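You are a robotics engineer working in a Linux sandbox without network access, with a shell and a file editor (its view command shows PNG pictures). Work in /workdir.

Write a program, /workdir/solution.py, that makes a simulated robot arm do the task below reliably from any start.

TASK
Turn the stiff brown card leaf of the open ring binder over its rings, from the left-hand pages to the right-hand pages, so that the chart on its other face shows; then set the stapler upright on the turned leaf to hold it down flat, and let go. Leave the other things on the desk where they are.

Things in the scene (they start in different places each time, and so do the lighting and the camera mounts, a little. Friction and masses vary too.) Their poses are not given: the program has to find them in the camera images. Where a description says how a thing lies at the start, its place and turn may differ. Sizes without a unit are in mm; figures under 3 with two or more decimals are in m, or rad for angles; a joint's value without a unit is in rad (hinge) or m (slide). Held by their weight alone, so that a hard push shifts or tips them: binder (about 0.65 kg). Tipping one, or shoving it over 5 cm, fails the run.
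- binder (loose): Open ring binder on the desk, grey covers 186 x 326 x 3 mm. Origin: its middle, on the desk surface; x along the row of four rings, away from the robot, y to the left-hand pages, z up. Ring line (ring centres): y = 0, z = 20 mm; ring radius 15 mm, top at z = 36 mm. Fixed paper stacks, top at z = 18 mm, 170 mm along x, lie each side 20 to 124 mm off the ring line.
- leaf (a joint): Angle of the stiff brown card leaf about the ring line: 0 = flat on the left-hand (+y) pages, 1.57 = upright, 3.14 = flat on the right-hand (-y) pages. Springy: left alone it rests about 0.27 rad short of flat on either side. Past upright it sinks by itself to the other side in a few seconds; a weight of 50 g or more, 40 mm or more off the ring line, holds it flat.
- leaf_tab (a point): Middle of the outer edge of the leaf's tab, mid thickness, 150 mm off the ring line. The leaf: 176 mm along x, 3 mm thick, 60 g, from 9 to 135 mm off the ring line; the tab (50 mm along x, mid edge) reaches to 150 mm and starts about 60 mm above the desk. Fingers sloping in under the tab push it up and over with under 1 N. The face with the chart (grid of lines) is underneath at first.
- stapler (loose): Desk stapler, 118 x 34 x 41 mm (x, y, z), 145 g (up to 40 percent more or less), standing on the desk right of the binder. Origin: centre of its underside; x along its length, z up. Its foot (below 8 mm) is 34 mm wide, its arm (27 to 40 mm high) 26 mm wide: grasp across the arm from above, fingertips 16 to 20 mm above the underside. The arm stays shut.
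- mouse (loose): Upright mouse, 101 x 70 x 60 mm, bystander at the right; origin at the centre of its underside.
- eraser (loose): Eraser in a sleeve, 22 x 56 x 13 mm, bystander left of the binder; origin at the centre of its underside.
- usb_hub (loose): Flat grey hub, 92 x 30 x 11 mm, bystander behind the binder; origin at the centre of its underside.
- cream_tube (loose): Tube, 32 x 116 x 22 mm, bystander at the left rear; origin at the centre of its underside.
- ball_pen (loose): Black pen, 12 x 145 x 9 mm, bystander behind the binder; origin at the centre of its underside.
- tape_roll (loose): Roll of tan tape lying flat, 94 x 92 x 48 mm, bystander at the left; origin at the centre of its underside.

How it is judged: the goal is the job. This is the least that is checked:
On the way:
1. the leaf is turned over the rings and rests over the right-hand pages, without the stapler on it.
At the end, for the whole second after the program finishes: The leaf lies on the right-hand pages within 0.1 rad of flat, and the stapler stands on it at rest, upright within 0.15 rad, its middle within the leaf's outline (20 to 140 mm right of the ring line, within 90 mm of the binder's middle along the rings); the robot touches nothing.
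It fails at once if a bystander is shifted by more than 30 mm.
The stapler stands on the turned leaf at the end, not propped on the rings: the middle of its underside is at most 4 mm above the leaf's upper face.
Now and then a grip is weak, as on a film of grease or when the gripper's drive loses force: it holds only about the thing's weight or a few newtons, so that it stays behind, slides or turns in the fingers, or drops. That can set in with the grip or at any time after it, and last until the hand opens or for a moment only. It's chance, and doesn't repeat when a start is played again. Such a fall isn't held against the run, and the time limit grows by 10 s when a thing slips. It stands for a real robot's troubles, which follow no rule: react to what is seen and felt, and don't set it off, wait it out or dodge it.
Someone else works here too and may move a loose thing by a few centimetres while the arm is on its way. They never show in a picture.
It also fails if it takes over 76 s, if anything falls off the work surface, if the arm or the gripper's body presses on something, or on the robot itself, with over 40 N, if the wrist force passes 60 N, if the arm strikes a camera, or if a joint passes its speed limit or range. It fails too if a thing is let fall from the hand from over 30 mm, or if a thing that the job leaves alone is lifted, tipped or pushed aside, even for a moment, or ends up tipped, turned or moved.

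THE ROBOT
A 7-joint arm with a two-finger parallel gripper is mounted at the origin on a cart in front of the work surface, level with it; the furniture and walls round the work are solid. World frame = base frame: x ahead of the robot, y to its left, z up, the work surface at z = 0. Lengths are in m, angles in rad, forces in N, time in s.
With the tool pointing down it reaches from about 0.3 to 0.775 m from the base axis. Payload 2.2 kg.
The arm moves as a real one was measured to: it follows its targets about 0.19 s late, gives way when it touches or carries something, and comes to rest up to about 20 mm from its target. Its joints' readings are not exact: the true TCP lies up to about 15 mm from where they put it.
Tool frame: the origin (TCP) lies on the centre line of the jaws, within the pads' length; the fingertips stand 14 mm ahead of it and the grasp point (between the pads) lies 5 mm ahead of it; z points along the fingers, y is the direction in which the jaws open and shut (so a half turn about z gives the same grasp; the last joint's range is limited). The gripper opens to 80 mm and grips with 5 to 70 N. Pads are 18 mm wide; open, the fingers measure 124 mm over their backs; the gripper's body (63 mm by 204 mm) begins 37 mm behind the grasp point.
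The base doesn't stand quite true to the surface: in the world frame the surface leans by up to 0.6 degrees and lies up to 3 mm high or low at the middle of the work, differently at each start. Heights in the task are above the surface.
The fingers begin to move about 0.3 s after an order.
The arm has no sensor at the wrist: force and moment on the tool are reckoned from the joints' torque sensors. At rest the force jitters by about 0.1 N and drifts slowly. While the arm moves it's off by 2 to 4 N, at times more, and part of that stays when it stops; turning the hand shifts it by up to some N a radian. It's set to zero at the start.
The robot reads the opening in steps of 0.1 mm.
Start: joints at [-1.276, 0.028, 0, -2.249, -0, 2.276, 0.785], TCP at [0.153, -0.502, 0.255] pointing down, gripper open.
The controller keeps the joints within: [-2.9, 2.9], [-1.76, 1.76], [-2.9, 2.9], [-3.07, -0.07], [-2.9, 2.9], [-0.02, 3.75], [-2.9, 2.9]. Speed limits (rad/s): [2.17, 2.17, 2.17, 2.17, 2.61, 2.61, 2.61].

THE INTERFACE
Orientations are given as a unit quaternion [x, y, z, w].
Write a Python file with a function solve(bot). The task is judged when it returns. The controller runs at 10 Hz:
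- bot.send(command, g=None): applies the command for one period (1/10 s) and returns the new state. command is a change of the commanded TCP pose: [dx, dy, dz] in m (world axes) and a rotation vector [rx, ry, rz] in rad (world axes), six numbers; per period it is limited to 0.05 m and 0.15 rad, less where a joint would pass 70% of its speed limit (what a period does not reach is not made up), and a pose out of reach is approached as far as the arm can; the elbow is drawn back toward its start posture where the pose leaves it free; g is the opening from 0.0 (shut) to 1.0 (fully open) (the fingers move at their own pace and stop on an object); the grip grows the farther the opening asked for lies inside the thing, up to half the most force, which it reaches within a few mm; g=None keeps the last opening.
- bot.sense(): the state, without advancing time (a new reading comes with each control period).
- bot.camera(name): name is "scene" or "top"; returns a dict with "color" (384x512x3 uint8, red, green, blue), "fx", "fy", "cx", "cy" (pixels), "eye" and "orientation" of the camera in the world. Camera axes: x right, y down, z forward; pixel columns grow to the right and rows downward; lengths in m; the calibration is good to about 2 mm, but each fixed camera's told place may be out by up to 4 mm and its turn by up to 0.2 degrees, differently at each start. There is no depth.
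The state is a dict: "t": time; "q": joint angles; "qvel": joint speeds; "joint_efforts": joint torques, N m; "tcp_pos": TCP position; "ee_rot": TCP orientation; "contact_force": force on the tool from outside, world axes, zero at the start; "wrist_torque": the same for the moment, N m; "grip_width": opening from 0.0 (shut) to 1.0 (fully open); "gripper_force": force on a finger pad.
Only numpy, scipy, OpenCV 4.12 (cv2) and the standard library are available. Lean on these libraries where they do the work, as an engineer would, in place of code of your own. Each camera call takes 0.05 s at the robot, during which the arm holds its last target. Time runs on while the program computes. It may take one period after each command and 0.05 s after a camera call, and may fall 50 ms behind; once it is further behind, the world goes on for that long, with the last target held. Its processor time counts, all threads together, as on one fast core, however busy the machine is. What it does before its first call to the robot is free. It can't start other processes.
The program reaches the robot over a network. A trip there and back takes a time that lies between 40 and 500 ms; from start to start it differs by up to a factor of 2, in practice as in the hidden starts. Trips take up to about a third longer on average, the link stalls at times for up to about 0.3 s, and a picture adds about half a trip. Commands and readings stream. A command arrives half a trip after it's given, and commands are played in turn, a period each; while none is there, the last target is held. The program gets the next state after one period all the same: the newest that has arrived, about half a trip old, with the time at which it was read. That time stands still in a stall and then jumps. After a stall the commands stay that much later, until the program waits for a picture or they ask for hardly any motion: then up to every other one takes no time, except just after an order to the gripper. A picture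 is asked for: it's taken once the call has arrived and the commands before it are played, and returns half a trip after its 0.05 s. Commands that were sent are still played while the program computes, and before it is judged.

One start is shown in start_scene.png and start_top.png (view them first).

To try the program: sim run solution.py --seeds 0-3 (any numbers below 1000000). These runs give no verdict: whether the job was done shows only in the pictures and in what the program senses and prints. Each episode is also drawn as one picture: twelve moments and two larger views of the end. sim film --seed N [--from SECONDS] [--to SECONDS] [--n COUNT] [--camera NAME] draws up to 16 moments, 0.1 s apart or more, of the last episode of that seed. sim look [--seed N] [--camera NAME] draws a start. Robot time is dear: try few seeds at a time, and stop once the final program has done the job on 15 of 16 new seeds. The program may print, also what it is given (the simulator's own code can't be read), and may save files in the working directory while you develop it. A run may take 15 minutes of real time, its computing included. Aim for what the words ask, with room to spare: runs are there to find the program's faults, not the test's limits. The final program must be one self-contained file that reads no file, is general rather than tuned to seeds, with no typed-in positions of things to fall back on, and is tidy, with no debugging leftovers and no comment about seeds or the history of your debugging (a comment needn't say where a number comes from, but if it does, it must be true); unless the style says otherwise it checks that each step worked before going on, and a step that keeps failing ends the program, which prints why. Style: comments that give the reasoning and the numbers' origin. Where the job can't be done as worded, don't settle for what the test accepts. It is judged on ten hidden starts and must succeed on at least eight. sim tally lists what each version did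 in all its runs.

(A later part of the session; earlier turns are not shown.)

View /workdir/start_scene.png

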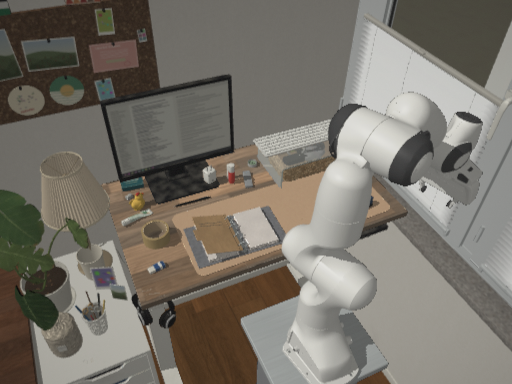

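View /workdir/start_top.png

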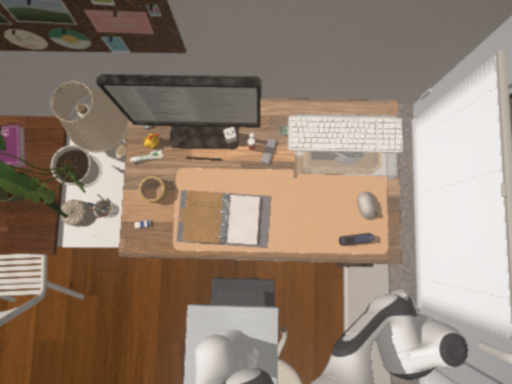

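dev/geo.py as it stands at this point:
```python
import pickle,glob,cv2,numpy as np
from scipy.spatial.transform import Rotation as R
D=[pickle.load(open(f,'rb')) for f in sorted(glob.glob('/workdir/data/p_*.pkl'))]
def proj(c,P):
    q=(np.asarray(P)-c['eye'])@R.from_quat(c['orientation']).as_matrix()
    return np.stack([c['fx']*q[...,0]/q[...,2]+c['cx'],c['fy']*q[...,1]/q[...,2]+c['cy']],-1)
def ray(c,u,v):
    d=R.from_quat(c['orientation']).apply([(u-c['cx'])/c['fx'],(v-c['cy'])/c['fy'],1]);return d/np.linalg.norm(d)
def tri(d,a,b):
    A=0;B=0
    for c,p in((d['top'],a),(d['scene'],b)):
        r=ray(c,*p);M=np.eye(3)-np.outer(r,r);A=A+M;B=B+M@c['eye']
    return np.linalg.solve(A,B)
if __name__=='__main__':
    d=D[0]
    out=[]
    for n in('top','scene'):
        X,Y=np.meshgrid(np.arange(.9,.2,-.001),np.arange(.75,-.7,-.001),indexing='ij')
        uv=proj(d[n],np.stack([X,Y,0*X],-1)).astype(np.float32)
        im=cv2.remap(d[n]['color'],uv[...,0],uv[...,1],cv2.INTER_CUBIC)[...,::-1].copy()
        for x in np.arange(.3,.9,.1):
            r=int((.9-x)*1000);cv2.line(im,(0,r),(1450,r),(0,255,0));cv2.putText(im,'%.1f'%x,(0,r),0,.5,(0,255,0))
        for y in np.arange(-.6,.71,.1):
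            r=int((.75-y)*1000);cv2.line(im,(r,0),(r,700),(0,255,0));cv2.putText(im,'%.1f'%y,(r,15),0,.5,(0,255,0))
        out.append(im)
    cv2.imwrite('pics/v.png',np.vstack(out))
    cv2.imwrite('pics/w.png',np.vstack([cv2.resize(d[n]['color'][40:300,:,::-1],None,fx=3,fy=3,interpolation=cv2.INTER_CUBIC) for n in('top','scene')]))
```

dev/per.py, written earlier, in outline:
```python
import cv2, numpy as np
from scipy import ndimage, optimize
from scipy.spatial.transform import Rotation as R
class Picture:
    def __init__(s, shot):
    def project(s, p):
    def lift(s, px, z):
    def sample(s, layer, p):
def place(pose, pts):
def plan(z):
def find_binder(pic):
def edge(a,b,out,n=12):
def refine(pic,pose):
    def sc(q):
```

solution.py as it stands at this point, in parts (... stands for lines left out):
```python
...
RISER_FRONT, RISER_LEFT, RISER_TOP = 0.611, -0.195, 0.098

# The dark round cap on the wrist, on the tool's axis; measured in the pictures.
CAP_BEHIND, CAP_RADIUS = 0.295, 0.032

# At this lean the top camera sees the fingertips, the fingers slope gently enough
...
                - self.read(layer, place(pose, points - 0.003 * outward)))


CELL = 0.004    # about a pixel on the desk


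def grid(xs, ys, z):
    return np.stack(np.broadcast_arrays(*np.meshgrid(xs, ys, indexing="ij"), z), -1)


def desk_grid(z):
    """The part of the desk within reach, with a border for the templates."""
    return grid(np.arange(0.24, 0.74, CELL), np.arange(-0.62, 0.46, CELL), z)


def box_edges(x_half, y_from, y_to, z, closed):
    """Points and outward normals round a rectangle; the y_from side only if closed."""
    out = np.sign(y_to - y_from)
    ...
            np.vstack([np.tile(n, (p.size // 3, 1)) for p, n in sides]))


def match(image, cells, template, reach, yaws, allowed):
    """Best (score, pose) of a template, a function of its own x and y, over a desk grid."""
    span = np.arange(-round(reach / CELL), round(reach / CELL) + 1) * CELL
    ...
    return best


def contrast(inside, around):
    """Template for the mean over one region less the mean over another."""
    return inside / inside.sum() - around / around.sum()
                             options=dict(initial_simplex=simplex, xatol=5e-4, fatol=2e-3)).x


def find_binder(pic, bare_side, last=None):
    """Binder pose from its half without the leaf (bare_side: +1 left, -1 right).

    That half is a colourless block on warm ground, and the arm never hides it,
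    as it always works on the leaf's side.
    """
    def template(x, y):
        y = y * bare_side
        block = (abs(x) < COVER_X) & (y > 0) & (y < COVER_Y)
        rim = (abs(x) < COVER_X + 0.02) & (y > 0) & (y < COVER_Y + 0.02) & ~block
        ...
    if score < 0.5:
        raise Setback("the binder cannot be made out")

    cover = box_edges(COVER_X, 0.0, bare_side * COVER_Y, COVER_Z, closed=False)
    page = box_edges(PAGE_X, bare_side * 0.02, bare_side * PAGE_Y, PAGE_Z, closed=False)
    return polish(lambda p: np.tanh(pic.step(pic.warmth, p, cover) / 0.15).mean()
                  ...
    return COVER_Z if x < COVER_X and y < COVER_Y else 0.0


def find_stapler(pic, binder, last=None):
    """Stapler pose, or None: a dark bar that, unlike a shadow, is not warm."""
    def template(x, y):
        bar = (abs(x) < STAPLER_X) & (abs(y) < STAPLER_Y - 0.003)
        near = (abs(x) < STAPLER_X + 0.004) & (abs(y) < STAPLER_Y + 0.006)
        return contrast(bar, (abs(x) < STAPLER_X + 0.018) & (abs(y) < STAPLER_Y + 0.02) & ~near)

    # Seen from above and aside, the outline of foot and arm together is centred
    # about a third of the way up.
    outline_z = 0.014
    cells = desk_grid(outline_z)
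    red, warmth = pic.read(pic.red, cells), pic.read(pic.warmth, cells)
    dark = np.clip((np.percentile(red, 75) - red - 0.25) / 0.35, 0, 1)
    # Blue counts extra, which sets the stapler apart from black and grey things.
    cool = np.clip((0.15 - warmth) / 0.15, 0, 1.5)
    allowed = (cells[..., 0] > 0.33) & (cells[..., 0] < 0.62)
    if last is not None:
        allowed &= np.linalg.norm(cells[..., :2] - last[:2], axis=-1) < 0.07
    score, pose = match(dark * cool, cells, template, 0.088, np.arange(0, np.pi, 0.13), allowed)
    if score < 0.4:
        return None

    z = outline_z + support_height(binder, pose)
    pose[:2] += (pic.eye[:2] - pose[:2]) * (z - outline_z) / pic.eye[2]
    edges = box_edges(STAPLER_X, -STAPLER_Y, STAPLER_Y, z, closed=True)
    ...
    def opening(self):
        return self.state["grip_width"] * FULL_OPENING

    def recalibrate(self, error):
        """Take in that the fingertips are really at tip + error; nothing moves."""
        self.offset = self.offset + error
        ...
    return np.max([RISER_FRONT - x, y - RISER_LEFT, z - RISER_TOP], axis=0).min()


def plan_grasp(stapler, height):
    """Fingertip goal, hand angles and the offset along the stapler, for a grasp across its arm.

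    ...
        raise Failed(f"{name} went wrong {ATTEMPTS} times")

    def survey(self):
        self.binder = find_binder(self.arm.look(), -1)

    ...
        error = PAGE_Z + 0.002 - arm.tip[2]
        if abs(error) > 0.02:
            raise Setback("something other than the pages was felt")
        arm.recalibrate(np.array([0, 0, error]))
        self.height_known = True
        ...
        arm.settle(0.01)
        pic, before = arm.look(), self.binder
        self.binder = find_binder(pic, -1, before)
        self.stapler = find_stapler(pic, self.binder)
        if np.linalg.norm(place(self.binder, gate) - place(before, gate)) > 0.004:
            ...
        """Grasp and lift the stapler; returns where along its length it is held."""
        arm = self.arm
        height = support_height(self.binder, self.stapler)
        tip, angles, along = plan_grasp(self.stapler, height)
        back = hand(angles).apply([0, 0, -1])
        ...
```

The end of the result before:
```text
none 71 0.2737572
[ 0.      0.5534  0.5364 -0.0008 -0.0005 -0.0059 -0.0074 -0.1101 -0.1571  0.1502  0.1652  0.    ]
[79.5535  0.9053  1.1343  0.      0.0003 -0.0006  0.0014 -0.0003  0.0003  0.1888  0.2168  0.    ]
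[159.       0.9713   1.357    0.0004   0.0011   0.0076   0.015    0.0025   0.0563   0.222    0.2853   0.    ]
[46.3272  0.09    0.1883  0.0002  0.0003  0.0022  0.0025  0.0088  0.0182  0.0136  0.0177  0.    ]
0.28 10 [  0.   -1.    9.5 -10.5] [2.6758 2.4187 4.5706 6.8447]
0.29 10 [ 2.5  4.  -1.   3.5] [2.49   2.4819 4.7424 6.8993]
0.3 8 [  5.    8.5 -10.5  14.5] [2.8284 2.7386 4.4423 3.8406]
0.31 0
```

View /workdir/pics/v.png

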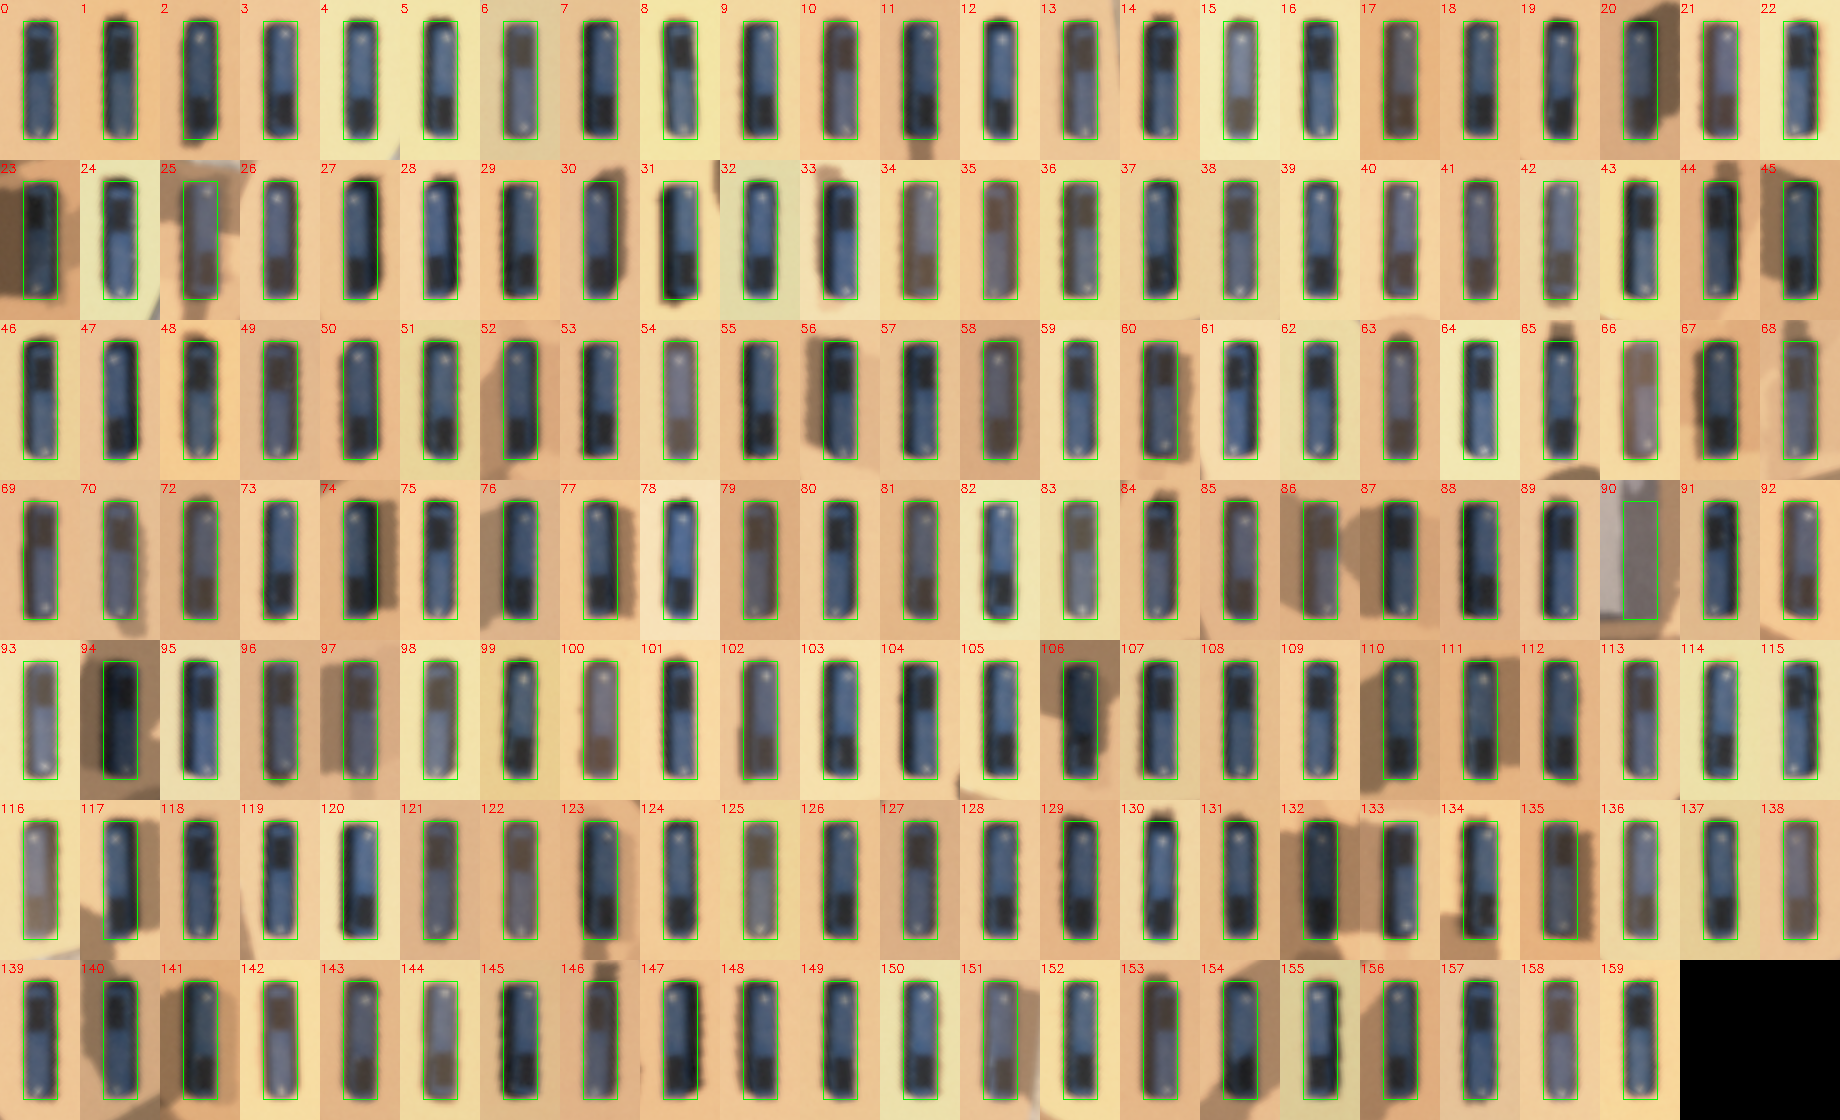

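```bash
cd /workdir; python3 - <<'E'
s=open('solution.py').read()
a=s.index('def desk_grid'); b=s.index('def box_edges')
s=s[:a]+s[b:]
a=s.index('def match('); b=s.index('def contrast')
s=s[:a]+'''def match(feature, templates, reach, yaws, last, play):
    """Best (score, pose) at which all of a set of templates fit a feature of the desk.

    feature maps level points to values and templates(x, y) gives weights out to
    `reach`. The search covers the work area, or `play` around a last known pose.
    """
    low, high = WORK_AREA if last is None else np.clip([last[:2] - play, last[:2] + play], *WORK_AREA)
    border = round(reach / CELL)
    cells = grid(*(np.arange(a - border * CELL, b + (border + 1) * CELL, CELL)
                   for a, b in zip(low, high)), 0.0)
    image = feature(cells).astype(np.float32)
    span = np.arange(-border, border + 1) * CELL
    u, v = np.meshgrid(span, span, indexing="ij")
    best = (-np.inf, None)
    for yaw in yaws:
        c, s = np.cos(yaw), np.sin(yaw)
        score = np.min([cv2.matchTemplate(image, weights.astype(np.float32), cv2.TM_CCORR)
                        for weights in templates(c * u + s * v, c * v - s * u)], axis=0)
        i, j = np.unravel_index(score.argmax(), score.shape)
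        if score[i, j] > best[0]:
            best = (score[i, j], np.array([*cells[i + border, j + border, :2], yaw]))
    return best


'''+s[b:]
s=s.replace('''CELL = 0.004    # about a pixel on the desk
''','''CELL = 0.004    # about a pixel on the desk
WORK_AREA = np.array([[0.33, -0.55], [0.62, 0.25]])    # desk's edge to riser, within reach
''')
a=s.index('    def template(x, y):\n        y = y * bare'); b=s.index('    cover = box_edges')
s=s[:a]+'''    def colourless(cells):
        return np.clip((0.14 - pic.read(pic.warmth, cells)) / 0.12, 0, 1)

    def templates(x, y):
        y = y * bare_side
        block = (abs(x) < COVER_X) & (y > 0) & (y < COVER_Y)
        rim = (abs(x) < COVER_X + 0.02) & (y > 0) & (y < COVER_Y + 0.02) & ~block
        return [contrast(block, rim)]

    yaws = np.arange(-0.6, 0.61, 0.075) if last is None else last[2] + np.arange(-0.3, 0.31, 0.075)
    score, pose = match(colourless, templates, 0.216, yaws, last, 0.07)
    if score < 0.3:
        raise Setback("the binder cannot be made out")

'''+s[b:]
a=s.index('def find_stapler'); b=s.index('    z = outline_z +')
s=s[:a]+'''def find_stapler(pic, binder, last=None):
    """Stapler pose, or None: a bar darker and bluer than what lies on each of its four sides.

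    Shadows and the binder's dark rim always run on past one side or another.
    """
    # Seen from above and aside, the outline of foot and arm together is centred
    # about a third of the way up.
    outline_z = 0.014

    def dark_blue(cells):
        return -pic.read(pic.red + 4 * pic.warmth, cells + [0, 0, outline_z])

    def templates(x, y):
        along, across = abs(x) < STAPLER_X - 0.004, abs(y) < STAPLER_Y - 0.004
        sides = [along & (abs(y - k * (STAPLER_Y + 0.012)) < 0.006) for k in (-1, 1)]
        ends = [across & (abs(x - k * (STAPLER_X + 0.010)) < 0.006) for k in (-1, 1)]
        return [contrast(along & across, beside) for beside in sides + ends]

    score, pose = match(dark_blue, templates, 0.08, np.arange(0, np.pi, 0.13), last, 0.06)
    if score < 0.4:
        return None

'''+s[b:]
s=s.replace('CAP_BEHIND, CAP_RADIUS = 0.295','CAP_BEHIND, CAP_RADIUS = 0.287')
open('solution.py','w').write(s)
E
cd dev; sed -i '/^# cap height/,$d' t.py; cat >> t.py <<'E'
print(r[np.argsort(r[:,2])[:6],:3], r[np.argsort(r[:,1])[:6],:3], r[np.argsort(-abs(r[:,7]))[:3]])
# best false alarm with the stapler painted out
fa=[]
for s in sorted(L)[::3]:
    pic=Picture(L[s]); b=find_binder(pic,-1); st=find_stapler(pic,b); pp=per.Picture(L[s])
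    m=np.zeros((384,512),np.uint8); cv2.fillConvexPoly(m,pp.project(place(st,[[.07,.028,.02],[-.07,.028,.02],[-.07,-.028,.02],[.07,-.028,.02]])).astype(np.int32),1)
    find_stapler(Picture(dict(L[s],color=cv2.inpaint(L[s]['color'],m,3,cv2.INPAINT_TELEA))),b); fa.append(sc[-1])
print(np.sort(fa)[-10:])
E
cp t.py check_looks.py; python3 t.py
cat > wrap.py <<'E'

# ---- development recorder ----
import pickle, time as _time
_solve = solve
def solve(bot):
    log, pics, ev = [], [], []
    class Rec:
        def sense(s): return bot.sense()
        def send(s, c, g=None):
            st = bot.send(c, g); log.append((np.array(c), g, st, A[0].goal.copy() - A[0].offset if A else None)); return st
        def camera(s, n):
            c = bot.camera(n); pics.append((c, bot.sense(), A[0].offset.copy())); return c
    A = []
    i0 = Arm.__init__
    def init(s, b): i0(s, b); A.append(s)
    Arm.__init__ = init
    def note(*a): print('  [%.1f]' % A[0].state['t'], *a)
    def wrapm(cls, name, show):
        f = getattr(cls, name)
        def g(s, *a, **k):
            r = f(s, *a, **k); note(name, show(s, a, r)); return r
        setattr(cls, name, g)
    mm = lambda v: (np.asarray(v) * 1e3).round(1)
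    wrapm(Arm, 'recalibrate', lambda s, a, r: mm(s.offset))
    wrapm(Arm, 'lower', lambda s, a, r: (r, mm(s.tip), mm(s.tip - a[0])))
    wrapm(Arm, 'grip', lambda s, a, r: (mm(s.opening), round(s.state['gripper_force'], 1), s.force.round(1)))
    G = globals()
    def wrapf(name):
        f = G[name]
        def g(*a, **k):
            r = f(*a, **k); note(name, np.round(r, 3) if isinstance(r, np.ndarray) else r); return r
        G[name] = g
    for n in ('find_binder', 'find_stapler', 'plan_grasp'): wrapf(n)
    np.set_printoptions(precision=3, suppress=True)
    try: _solve(Rec())
    finally:
        name = '/workdir/data/r_%d.pkl' % (_time.time() * 1000 % 1e9); print(name)
        pickle.dump((log, pics), open(name, 'wb'))
E
cat > run.sh <<'E'
cd /workdir; cat solution.py dev/wrap.py > dev/rec.py; sim run dev/rec.py --seeds $1
E
bash run.sh 0-1
```

```text
[ 0.      0.5203  0.7477 -0.0008 -0.0005 -0.0059 -0.006  -0.0022 -0.0448  0.0781  0.0692  0.    ]
[79.5     0.8222  1.7747  0.      0.0003 -0.0007  0.0016  0.0004  0.0014  0.1076  0.1024  0.    ]
[159.       0.9516   2.2973   0.0005   0.0011   0.0078   0.0146   0.0024   0.0561   0.1388   0.1386   0.    ]
[46.1871  0.1011  0.3558  0.0002  0.0003  0.0022  0.0022  0.001   0.0133  0.0131  0.0155  0.    ]
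[[ 71.       0.7264   0.7477]
 [ 66.       0.8082   0.8613]
 [116.       0.8067   0.8725]
 [ 86.       0.7775   1.0957]
 [ 15.       0.5579   1.1041]
 [ 34.       0.7853   1.1274]] [[24.      0.5203  1.8062]
 [15.      0.5579  1.1041]
 [78.      0.5587  1.987 ]
 [32.      0.5602  1.9171]
 [82.      0.5641  1.8432]
 [64.      0.5698  1.7993]] [[145.       0.9422   2.2263   0.0001   0.0002  -0.0013  -0.0007   0.0024  -0.008    0.1158   0.1212   0.    ]
 [ 58.       0.9057   1.3587   0.0003   0.0005  -0.002    0.004    0.0023  -0.0013   0.1093   0.0964   0.    ]
 [100.       0.8301   1.1302   0.0002   0.0005   0.0004   0.0146  -0.0022   0.0561   0.0932   0.0928   0.    ]]
[0.5567 0.5626 0.5797 0.6077 0.6127 0.6286 0.6286 0.6419 0.6942 0.7688]
seed 0: ran (38.7 s, 0.17 s of it while the program computed)
  peaks (forces smoothed over 0.04 s; joint_speed as a share of its limit): {'wrist_N': 13.79, 'joint_speed': 0.4}
  printed:
      [0.2] find_binder [ 0.467  0.073 -0.274]
      [5.0] recalibrate [-3.  4.  0.]
      [5.0] find_binder [ 0.467  0.073 -0.276]
      [7.8] lower (True, array([407.5,  12.2,  27.2]), array([-0.7,  0. , 41.2]))
      [7.8] recalibrate [-3.   4.  -7.2]
      [10.5] find_binder [ 0.468  0.073 -0.277]
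      [10.5] find_stapler [ 0.49  -0.292  2.082]
      [19.6] find_binder [ 0.468  0.074 -0.27 ]
      [19.6] find_stapler [ 0.49  -0.292  2.084]
      [19.6] recalibrate [ 0.   1.  -7.2]
      [19.6] plan_grasp (array([ 0.49 , -0.292,  0.022]), array([-1.057,  0.   ,  0.   ]), -0.0)
      [24.4] lower (False, array([ 489. , -292. ,   22.1]), array([-0.5, -0.4,  0.1]))
      [25.6] grip (np.float64(25.6), 34.9, array([-2.6,  0.6,  1.6]))
      [32.3] lower (True, array([448.9,  -1.2,  43.1]), array([ 1.9,  0.1, 19.6]))
      [33.6] grip (np.float64(56.0), 0.0, array([-5.1, -0.7,  0.1]))
      [37.3] find_binder [ 0.468  0.074 -0.268]
      [37.3] find_stapler [ 0.451 -0.     2.871]
      [37.3] recalibrate [ 1.   1.  -7.2]
    Done: the leaf is turned and the stapler stands on it.
    /workdir/data/r_220635592.pkl
seed 1: ran (52.58 s, 0.26 s of it while the program computed)
  peaks (forces smoothed over 0.04 s; joint_speed as a share of its limit): {'wrist_N': 12.28, 'joint_speed': 0.71}
  printed:
      [0.2] find_binder [0.509 0.015 0.254]
      [5.2] recalibrate [-10.   9.   0.]
      [5.2] find_binder [0.509 0.015 0.253]
      [7.9] lower (True, array([488.8, -68.2,  25.6]), array([-0.3, -0.6, 39.6]))
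      [7.9] recalibrate [-10.    9.   -5.6]
      [10.3] find_binder [0.51  0.015 0.255]
      [10.3] find_stapler [ 0.549 -0.268  1.813]
      [19.8] find_binder [0.51  0.013 0.254]
      [19.8] find_stapler [ 0.549 -0.268  1.814]
      [19.8] recalibrate [-3.   5.  -5.6]
      [19.8] plan_grasp (array([ 0.548, -0.248,  0.026]), array([-1.327,  0.   ,  0.5  ]), -0.02)
      [25.0] lower (False, array([ 547. , -248.3,   26.8]), array([-0.8, -0.4,  0.3]))
      [26.0] grip (np.float64(28.0), 10.4, array([-0.4,  1. ,  0.6]))
    26.8 s, placing the stapler: the stapler slipped out of the fingers
      [30.6] find_binder [0.51  0.013 0.254]
      [30.6] find_stapler [ 0.566 -0.266  1.757]
      [30.6] recalibrate [-3.   6.  -5.6]
      [30.6] plan_grasp (array([ 0.566, -0.245,  0.027]), array([-1.384,  0.   ,  0.58 ]), -0.02)
      [36.6] lower (False, array([ 566.6, -248.1,   28.1]), array([ 0.3, -2.6,  1.3]))
      [37.8] grip (np.float64(28.2), 5.1, array([-1.1,  0.1, -0.1]))
      [44.5] lower (True, array([546.3, -53.5,  50.6]), array([-2.8,  3.5, 22.3]))
      [45.7] grip (np.float64(56.0), 0.2, array([-3.5,  0.9, -1. ]))
      [51.1] find_binder [0.51  0.013 0.254]
      [51.1] find_stapler [ 0.515 -0.034  0.252]
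      [51.1] recalibrate [-3.   6.  -5.6]
    Done: the leaf is turned and the stapler stands on it.
    /workdir/data/r_220695182.pkl
seed 0 drawn, picture: /workdir/pics/film_19_0.png
seed 1 drawn, picture: /workdir/pics/film_19_1.png
2 run
```

View /workdir/pics/film_19_1.png

```bash
cd /workdir; cat > dev/tr.py <<'E'
import pickle,sys,numpy as np
from scipy.spatial.transform import Rotation as R
np.set_printoptions(suppress=True,linewidth=170)
log,pics=pickle.load(open(sys.argv[1],'rb'))
for c,g,s,goal in log:
    if float(sys.argv[2])<=s['t']<=float(sys.argv[3]):
        tip=s['tcp_pos']+R.from_quat(s['ee_rot']).apply([0,0,.014])
        print('%.2f'%s['t'],(goal*1e3).round(1),(tip*1e3).round(1),s['contact_force'].round(1),'w%.1f f%.1f'%(s['grip_width']*80,s['gripper_force']),g,s['wrist_torque'].round(2))
E
python3 dev/tr.py data/r_220695182.pkl 25 27; echo; python3 dev/tr.py data/r_220695182.pkl 37 45.5; sim film --seed 1 --from 24.5 --to 28 --n 8 --camera scene
```

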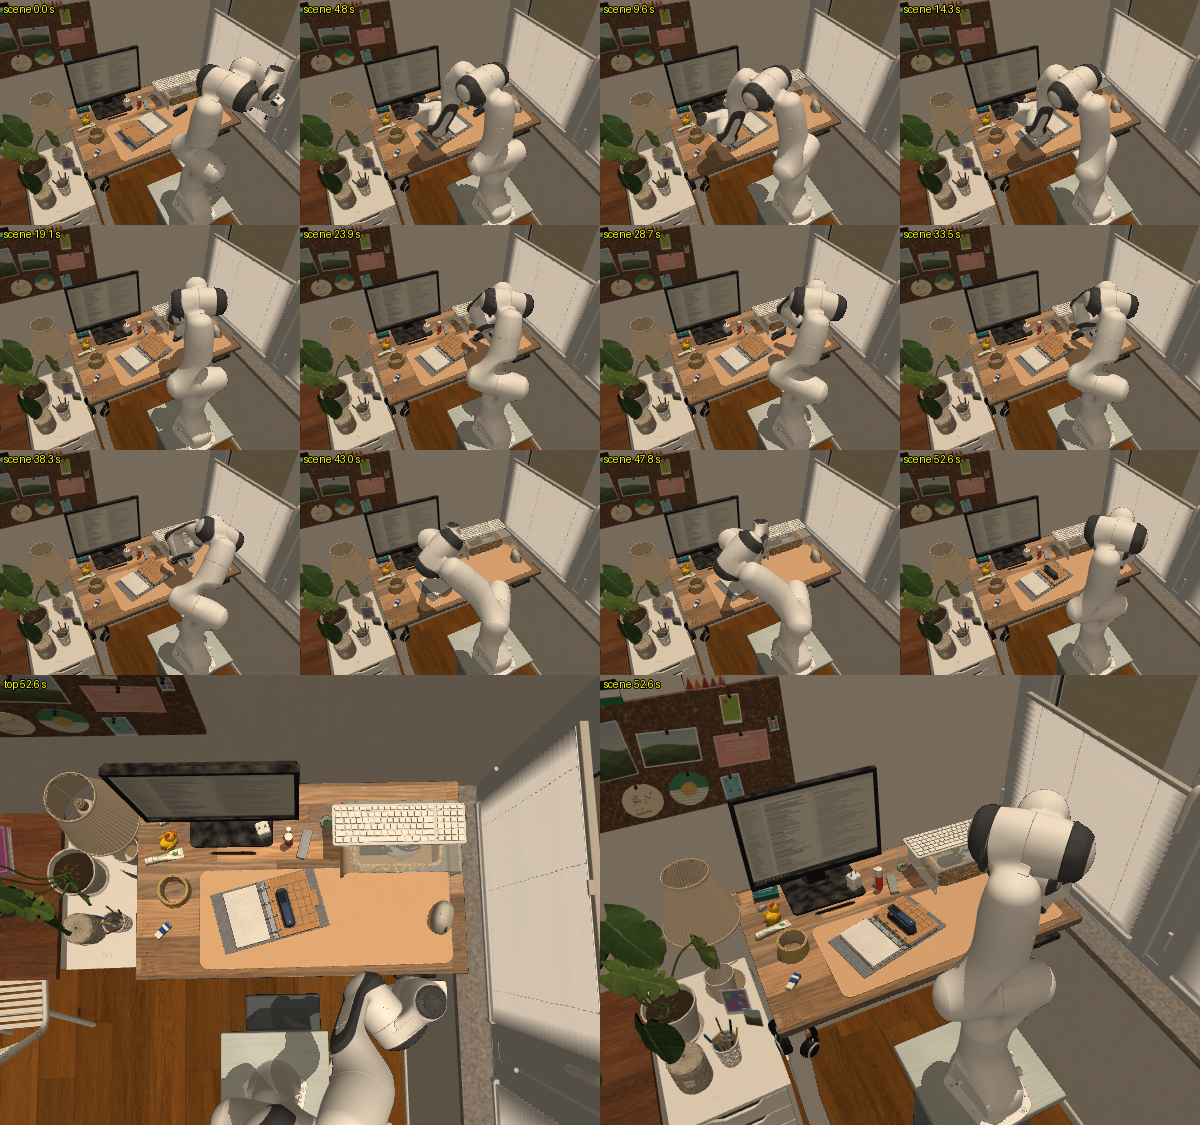

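```text
25.02 [ 550.8 -252.9   32.1] [ 550.  -253.3   32.3] [-0.   0.5  0.3] w56.0 f0.0 None [-0.18  0.7   0.  ]
25.12 [ 550.8 -252.9   32.1] [ 550.5 -253.7   31.4] [0.2 0.7 0.4] w56.0 f0.0 0.0 [-0.18  0.69  0.02]
25.21 [ 550.8 -252.9   32.1] [ 550.7 -254.1   31.2] [-0.1  1.1  1.2] w56.0 f0.0 0.0 [-0.23  0.68  0.02]
25.32 [ 550.8 -252.9   32.1] [ 551.  -254.7   31.4] [-0.1  1.3  1. ] w56.0 f0.0 0.0 [-0.2   0.69  0.  ]
25.42 [ 550.8 -252.9   32.1] [ 551.3 -255.1   31.6] [-0.6  0.9  0.7] w56.0 f0.0 0.0 [-0.2   0.71 -0.01]
25.51 [ 550.8 -252.9   32.1] [ 551.6 -255.5   31.6] [-0.4  1.2  0.3] w53.2 f0.0 0.0 [-0.17  0.69 -0.01]
25.62 [ 550.8 -252.9   32.1] [ 552.  -255.9   31.5] [-0.4  0.9  0.1] w43.7 f0.0 0.0 [-0.16  0.71 -0.01]
25.71 [ 550.8 -252.9   32.1] [ 552.4 -256.1   31.4] [0.3 1.5 0.1] w34.6 f0.0 0.0 [-0.13  0.68  0.05]
25.81 [ 550.8 -252.9   32.1] [ 553.4 -256.1   32.1] [-0.3  1.5 -0.8] w27.6 f34.8 0.0 [-0.15  0.82 -0.01]
25.90 [ 550.8 -252.9   32.1] [ 553.7 -256.1   31.8] [-1.3  1.9  0.2] w27.6 f34.8 0.0 [-0.05  0.77 -0.01]
26.00 [ 550.8 -252.9   32.1] [ 554.1 -256.5   31.8] [-0.4  1.   0.6] w28.0 f10.4 0.0 [-0.13  0.71  0.02]
26.10 [ 550.8 -252.9   32.1] [ 554.4 -257.    31.4] [-0.7  0.5 -0.3] w28.3 f7.5 None [-0.11  0.77  0.01]
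26.21 [ 550.8 -252.9   34.2] [ 554.8 -257.3   31.2] [-1.1  1.5  0. ] w28.3 f7.4 None [-0.03  0.77 -0.  ]
26.32 [ 550.8 -252.9   40.2] [ 555.3 -257.6   31.2] [-0.3  0.8 -1. ] w28.3 f7.4 None [-0.13  0.81  0.  ]
26.42 [ 550.8 -252.9   48.9] [ 555.7 -257.7   31.6] [-0.9  0.3 -1.5] w28.3 f7.4 None [-0.13  0.86 -0.03]
26.51 [ 550.8 -252.9   59.5] [ 556.5 -257.9   32.5] [-1.2  0.4 -2.2] w28.3 f7.4 None [-0.1   0.9  -0.06]
26.59 [ 550.8 -252.9   71.1] [ 557.7 -258.4   34.8] [-1.3  0.6 -2.1] w28.3 f7.4 None [-0.12  0.9  -0.07]
26.70 [ 550.8 -252.9   82.6] [ 559.4 -259.9   42.5] [-2.9  1.3  6.3] w19.2 f8.2 None [ 0.08  0.25 -0.04]
26.80 [ 550.8 -252.9   93.2] [ 561.5 -261.5   55.6] [-0.5 -0.6  0.4] w3.3 f0.0 None [-0.22  0.73 -0.06]
26.80 [ 550.8 -252.9  102. ] [ 561.5 -261.5   55.6] [-0.5 -0.6  0.4] w3.3 f0.0 None [-0.22  0.73 -0.06]

37.07 [ 569.3 -251.5   32.4] [ 572.7 -255.1   32.1] [-1.1 -0.6  1.1] w52.6 f0.0 0.0 [-0.27  0.84 -0.1 ]
37.15 [ 569.3 -251.5   32.4] [ 573.4 -255.6   32.1] [-1.2 -0.3  0.2] w45.2 f0.0 0.0 [-0.17  0.85 -0.1 ]
37.27 [ 569.3 -251.5   32.4] [ 574. -256.   32.] [-1.3 -0.2 -0.1] w33.8 f0.0 0.0 [-0.14  0.86 -0.11]
37.37 [ 569.3 -251.5   32.4] [ 574.1 -256.1   31.8] [-0.9  0.  -0.9] w27.3 f34.8 0.0 [-0.14  0.93 -0.07]
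37.46 [ 569.3 -251.5   32.4] [ 574.1 -256.1   31.8] [-1.   0.1 -0.2] w27.3 f34.8 0.0 [-0.09  0.84 -0.05]
37.57 [ 569.3 -251.5   32.4] [ 574.4 -256.2   32.2] [-1.   0.3 -0.4] w28.2 f5.6 0.0 [-0.11  0.86 -0.08]
37.66 [ 569.3 -251.5   32.4] [ 574.3 -256.2   32. ] [-1.   0.2 -0.3] w28.2 f5.1 0.0 [-0.09  0.83 -0.07]
37.77 [ 569.3 -251.5   32.4] [ 574.2 -256.2   31.9] [-1.1  0.1 -0.1] w28.2 f5.1 0.0 [-0.09  0.82 -0.06]
37.87 [ 569.3 -251.5   32.4] [ 574.1 -256.3   31.8] [-1.2  0.5 -0.3] w28.2 f5.1 None [-0.08  0.84 -0.07]
37.97 [ 569.3 -251.5   34.6] [ 574.  -256.3   31.7] [-1.2  0.7 -0.2] w28.2 f5.1 None [-0.07  0.84 -0.05]
38.06 [ 569.3 -251.5   40.5] [ 573.9 -256.3   31.7] [-0.7  0.6 -1. ] w28.2 f5.1 None [-0.13  0.87 -0.09]
38.17 [ 569.3 -251.5   49.2] [ 573.9 -256.1   32.2] [-0.7  0.6 -0.9] w28.2 f5.1 None [-0.14  0.88 -0.07]
38.27 [ 569.3 -251.5   59.8] [ 574.8 -255.8   33.7] [ 0.8  0.6 -2.3] w27.0 f34.4 None [-0.11  0.97  0.06]
38.36 [ 569.3 -251.5   71.4] [ 575.4 -255.7   36.4] [ 0.4 -1.  -3. ] w27.0 f34.4 None [-0.13  1.07  0.02]
38.47 [ 569.3 -251.5   82.9] [ 576.  -256.2   43.7] [-0.9 -0.  -2.7] w27.0 f34.4 None [-0.13  1.11 -0.06]
38.56 [ 569.3 -251.5   93.5] [ 576.8 -256.4   53.4] [-0.8  1.1 -2.6] w27.0 f34.4 None [-0.08  1.08 -0.04]
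38.66 [ 569.3 -251.5  102.3] [ 577.5 -255.9   66. ] [-0.7  0.5 -0.9] w27.0 f34.4 None [-0.19  1.04 -0.05]
38.77 [ 569.3 -251.5  108.2] [ 577.7 -254.8   79.8] [-1.   0.8 -1.4] w27.0 f34.4 None [-0.1   1.06 -0.07]
38.87 [ 569.3 -251.5  110.4] [ 576.8 -253.7   90.7] [-0.8  0.3 -2.1] w27.0 f34.4 None [-0.05  1.04 -0.06]
38.92 [ 569.2 -250.4  110.4] [ 576.  -253.2   94.9] [-0.4 -0.2 -1.1] w27.0 f34.4 None [-0.13  0.99 -0.04]
38.92 [ 568.9 -247.5  110.4] [ 576.  -253.2   94.9] [-0.4 -0.2 -1.1] w27.0 f34.4 None [-0.13  0.99 -0.04]
38.92 [ 568.5 -242.7  110.4] [ 576.  -253.2   94.9] [-0.4 -0.2 -1.1] w27.0 f34.4 None [-0.13  0.99 -0.04]
39.27 [ 567.9 -236.4  110.4] [ 567.1 -247.9  102. ] [-1.5  0.8 -2.1] w27.0 f34.4 None [-0.06  1.09 -0.08]
39.37 [ 567.2 -228.6  110.4] [ 565.4 -246.4  101.3] [-0.6  0.3 -1.6] w27.0 f34.4 None [-0.13  1.02 -0.05]
39.47 [ 566.4 -219.7  110.4] [ 563.9 -244.2  100.1] [-1.7  0.1 -1.5] w27.0 f34.4 None [-0.14  1.02 -0.14]
39.57 [ 565.5 -209.7  110.4] [ 562.5 -240.    97.7] [-0.5  0.6 -1.3] w27.0 f34.4 None [-0.13  0.95 -0.05]
39.67 [ 564.5 -199.   110.4] [ 561.6 -233.1   94.6] [-1.6  0.1 -1.9] w27.0 f34.4 None [-0.07  0.96 -0.14]
39.77 [ 563.4 -187.5  110.4] [ 561.2 -223.8   91.8] [-1.2  0.  -2.7] w27.0 f34.4 None [ 0.06  0.92 -0.1 ]
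39.85 [ 562.3 -175.6  110.4] [ 561.6 -215.8   91. ] [-3.2 -0.4 -2. ] w27.0 f34.4 None [ 0.05  0.95 -0.25]
39.97 [ 561.2 -163.4  110.4] [ 562.8 -205.8   92.4] [-1.7  0.1 -1.5] w27.0 f34.4 None [ 0.11  0.8  -0.14]
40.06 [ 560.1 -151.1  110.4] [ 563.3 -198.6   94.1] [-1.9 -0.4 -0.9] w27.0 f34.4 None [ 0.09  0.79 -0.14]
40.17 [ 559.  -138.9  110.4] [ 563.2 -190.    96.3] [-1.7 -0.2 -0.9] w27.0 f34.4 None [ 0.13  0.73 -0.13]
40.27 [ 557.9 -127.   110.4] [ 562.8 -181.5   98.9] [-2.6 -0.5 -3.7] w27.0 f34.4 None [ 0.35  0.59 -0.2 ]
40.36 [ 556.9 -115.6  110.4] [ 562.4 -171.9  102.2] [-2.8  0.3 -1.8] w27.0 f34.4 None [ 0.24  0.58 -0.26]
40.46 [ 555.9 -104.8  110.4] [ 561.8 -158.8  106.2] [-2.1 -0.7 -1. ] w27.0 f34.4 None [ 0.19  0.51 -0.13]
40.57 [555.  -94.8 110.4] [ 559.8 -143.4  109.8] [-1.4 -0.3 -1.1] w27.0 f34.4 None [ 0.24  0.42 -0.05]
40.67 [554.2 -85.9 110.4] [ 556.7 -130.3  112.1] [-3.1  0.6 -1.5] w27.0 f34.4 None [ 0.29  0.41 -0.16]
40.77 [553.5 -78.2 110.4] [ 553.6 -119.6  114. ] [-3.2  1.7 -3. ] w27.0 f34.4 None [ 0.38  0.25 -0.21]
40.84 [552.9 -71.8 110.4] [ 551.2 -113.7  115.7] [-1.5  1.4 -2.1] w27.0 f34.4 None [ 0.21  0.2  -0.16]
40.97 [552.5 -67.1 110.4] [ 545.4 -104.1  120.3] [-2.1  0.6 -2.1] w27.0 f34.4 None [ 0.17  0.15 -0.12]
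41.07 [552.2 -64.1 110.4] [541.9 -95.7 123.4] [-2.8  0.9 -1.4] w27.0 f34.4 None [ 0.11  0.2  -0.15]
41.16 [552.1 -63.  110.4] [540.2 -88.1 124.4] [-3.   0.1 -1.9] w27.0 f34.4 None [ 0.07  0.15 -0.05]
41.26 [552.1 -63.  108.4] [539.9 -81.2 124.1] [-4.1  1.6 -0.6] w27.0 f34.4 None [ 0.07  0.29 -0.18]
41.36 [552.1 -63.  103.5] [541.1 -76.4 123.2] [-4.1  0.8 -1.7] w27.0 f34.4 None [ 0.06  0.2  -0.11]
41.46 [552.1 -63.   97.1] [543.2 -73.7 121.8] [-5.3  1.2 -0.3] w27.0 f34.4 None [ 0.05  0.33 -0.15]
41.57 [552.1 -63.   90.8] [545.8 -72.9 119.3] [-3.7  2.3 -1.2] w27.0 f34.4 None [ 0.09  0.21 -0.22]
41.63 [552.1 -63.   85.9] [546.8 -73.3 117.5] [-4.2  0.9 -1.2] w27.0 f34.4 None [ 0.03  0.22 -0.15]
41.77 [552.1 -63.   83.9] [548.  -72.2 111.4] [-2.9  0.6  0.3] w27.0 f34.4 None [ 0.01  0.28 -0.1 ]
41.86 [552.1 -63.   83.9] [548.8 -70.4 104.8] [-4.3  0.3 -2. ] w27.0 f34.4 None [ 0.04  0.15 -0.06]
41.96 [552.1 -63.   83.9] [549.6 -68.9  97.2] [-3.5  2.1 -1.7] w27.0 f34.4 None [ 0.09  0.19 -0.17]
42.06 [552.1 -63.   83.9] [550.7 -68.8  91.5] [-3.7  2.  -1.3] w27.0 f34.4 None [ 0.08  0.24 -0.18]
42.17 [552.1 -63.   83.9] [552.2 -68.8  87.7] [-3.8  0.4 -1. ] w27.0 f34.4 None [ 0.    0.21 -0.09]
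42.27 [552.1 -63.   83.9] [553.6 -67.4  85.1] [-4.6  1.2 -1.7] w27.0 f34.4 None [ 0.06  0.18 -0.1 ]
42.36 [552.1 -63.   83.9] [554.8 -66.6  83.6] [-3.6  1.6 -1.5] w27.0 f34.4 None [ 0.06  0.16 -0.13]
42.47 [552.1 -63.   83.9] [555.8 -66.8  83.1] [-3.8  1.7 -1.7] w27.0 f34.4 None [ 0.03  0.13 -0.17]
42.57 [552.1 -63.   83.9] [556.4 -66.7  83.3] [-3.9  1.8 -2.3] w27.0 f34.4 None [ 0.02  0.06 -0.19]
42.65 [552.1 -63.   83.9] [556.6 -66.1  83.4] [-4.3  1.9 -1.9] w27.0 f34.4 None [ 0.02  0.09 -0.18]
42.77 [552.1 -63.   83.9] [556.7 -65.   83.1] [-4.8  0.4 -2.9] w27.0 f34.4 None [-0.02  0.02 -0.05]
42.86 [552.1 -63.   83.9] [556.5 -64.2  82.9] [-5.2  0.4 -3.1] w27.0 f34.4 None [-0.01  0.02 -0.03]
42.97 [552.1 -63.   83.9] [556.1 -63.5  82.7] [-4.4  0.8 -2.7] w27.0 f34.4 None [-0.01  0.03 -0.07]
43.04 [552.1 -63.   80.9] [555.8 -63.2  82.6] [-4.6  0.8 -2.2] w27.0 f34.4 None [-0.01  0.06 -0.08]
43.15 [552.1 -63.   77.9] [555.3 -62.7  82.6] [-4.7  1.1 -1.9] w27.0 f34.4 None [-0.02  0.08 -0.09]
43.27 [552.1 -63.   74.9] [554.7 -62.4  82.5] [-4.6  1.6 -1.9] w27.0 f34.4 None [ 0.01  0.06 -0.14]
43.36 [552.1 -63.   71.9] [554.4 -62.   81.4] [-4.2  1.4 -1.8] w27.0 f34.4 None [ 0.    0.04 -0.12]
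43.47 [552.1 -63.   68.9] [553.7 -61.9  79. ] [-2.6  1.6 -2.4] w27.0 f34.4 None [ 0.02 -0.03 -0.13]
43.57 [552.1 -63.   65.9] [553.  -62.5  76.7] [-2.5  1.3 -2.3] w27.0 f34.4 None [ 0.02 -0.02 -0.11]
43.66 [552.1 -63.   62.9] [552.4 -63.3  74.8] [-3.1  0.9 -2.8] w27.0 f34.4 None [ 0.01 -0.05 -0.09]
43.77 [552.1 -63.   59.9] [551.8 -63.8  72.5] [-2.7  0.4 -2.5] w27.0 f34.4 None [-0.02 -0.04 -0.05]
43.87 [552.1 -63.   56.9] [551.1 -63.4  70.1] [-2.5  0.3 -1. ] w27.0 f34.4 None [-0.03  0.07 -0.02]
43.96 [552.1 -63.   53.9] [550.4 -62.7  67.6] [-3.5  0.4 -0.8] w27.0 f34.4 None [-0.01  0.11 -0.04]
44.07 [552.1 -63.   50.9] [549.6 -61.7  64.6] [-3.6  1.2 -1. ] w27.0 f34.4 None [ 0.    0.09 -0.11]
44.16 [552.1 -63.   47.9] [549.1 -60.8  62.1] [-3.1  0.8 -0.7] w27.0 f34.4 None [ 0.01  0.09 -0.07]
44.26 [552.1 -63.   44.9] [548.6 -59.9  59.3] [-3.4  1.5 -2. ] w27.0 f34.4 None [ 0.   -0.01 -0.11]
44.37 [552.1 -63.   41.9] [548.5 -59.2  56.2] [-4.2  1.9  5.1] w27.0 f34.6 None [ 0.06  0.13 -0.14]
44.47 [552.1 -63.   38.9] [549.3 -59.5  56.2] [-6.1  2.5  4.5] w27.0 f34.6 None [ 0.21  0.66 -0.13]
44.56 [548.5 -59.2  56.2] [549.4 -59.7  56. ] [-7.5  2.5  7.1] w27.0 f34.8 0.7 [ 0.45  0.95 -0.04]
44.67 [548.5 -59.2  56.2] [549.6 -59.8  55.8] [-8.7  2.9  9.6] w27.0 f35.0 0.7 [ 0.51  1.22 -0.02]
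44.76 [548.5 -59.2  56.2] [550.  -59.9  55.9] [-8.   2.2  6.8] w27.0 f34.8 0.7 [ 0.35  0.93 -0.01]
44.85 [548.5 -59.2  56.2] [550.2 -60.   56.5] [-4.2  0.6 -1.5] w27.0 f34.4 0.7 [-0.03  0.11 -0.04]
44.97 [548.5 -59.2  56.2] [550.3 -60.   56.6] [-3.9  0.3 -1.5] w27.0 f34.4 0.7 [-0.07  0.1  -0.02]
45.06 [548.5 -59.2  56.2] [550.3 -60.   56.6] [-4.   0.7 -1.6] w27.7 f3.4 0.7 [ 0.03  0.08 -0.04]
45.16 [548.5 -59.2  56.2] [550.6 -59.9  56.7] [-3.8  0.1 -0.5] w35.3 f0.0 0.7 [-0.03  0.04 -0.01]
45.26 [548.5 -59.2  56.2] [550.9 -59.8  56.9] [-4.1  0.6 -0.6] w45.0 f0.2 0.7 [ 0.02  0.08 -0.04]
45.34 [548.5 -59.2  56.2] [550.9 -59.7  56.9] [-3.6  0.9 -0.7] w52.9 f0.2 0.7 [ 0.05  0.08 -0.06]
45.45 [548.5 -59.2  56.2] [550.9 -59.4  56.9] [-3.3  1.  -0.7] w55.8 f0.2 0.7 [ 0.04  0.07 -0.05]
picture: /workdir/pics/part_0_1.png
```

View /workdir/pics/part_0_1.png

```bash
cd /workdir; python3 - <<'E'
import sys;sys.path.insert(0,'dev')
from geo import *
import per
ims=[]
for d in D:
    st=per.find_stapler(per.Picture(d['top']))[1]; c=proj(d['scene'],[*st[:2],.02]).astype(int)
    ims.append(cv2.resize(d['scene']['color'][c[1]-16:c[1]+16,c[0]-20:c[0]+20,::-1],None,fx=10,fy=10,interpolation=cv2.INTER_LANCZOS4))
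cv2.imwrite('pics/v.png',np.vstack([np.hstack(ims[i:i+4]) for i in (0,4,8)]))
E
sim film --seed 1 --camera wrist 2>&1 | tail -2
```

View /workdir/pics/v.png

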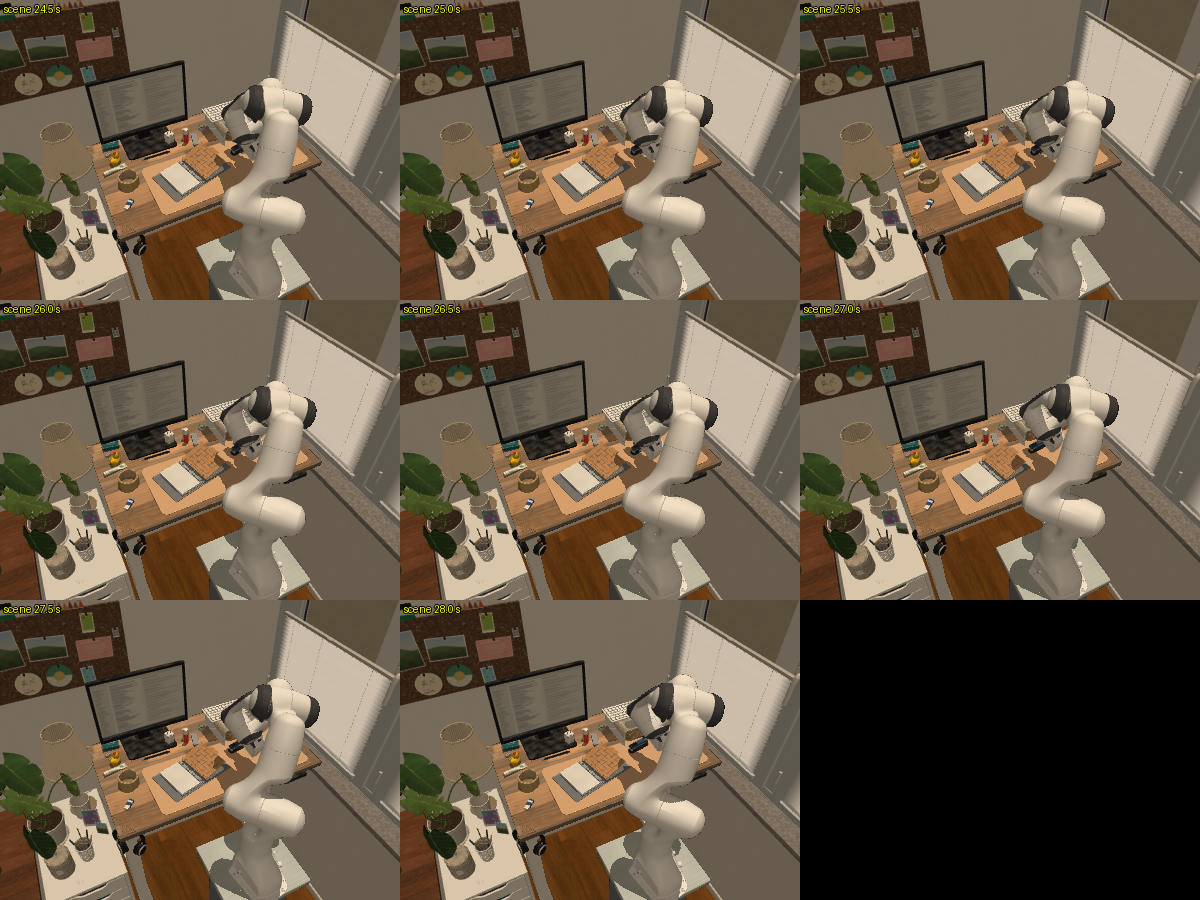

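```text
refused: cameras: scene, top
```

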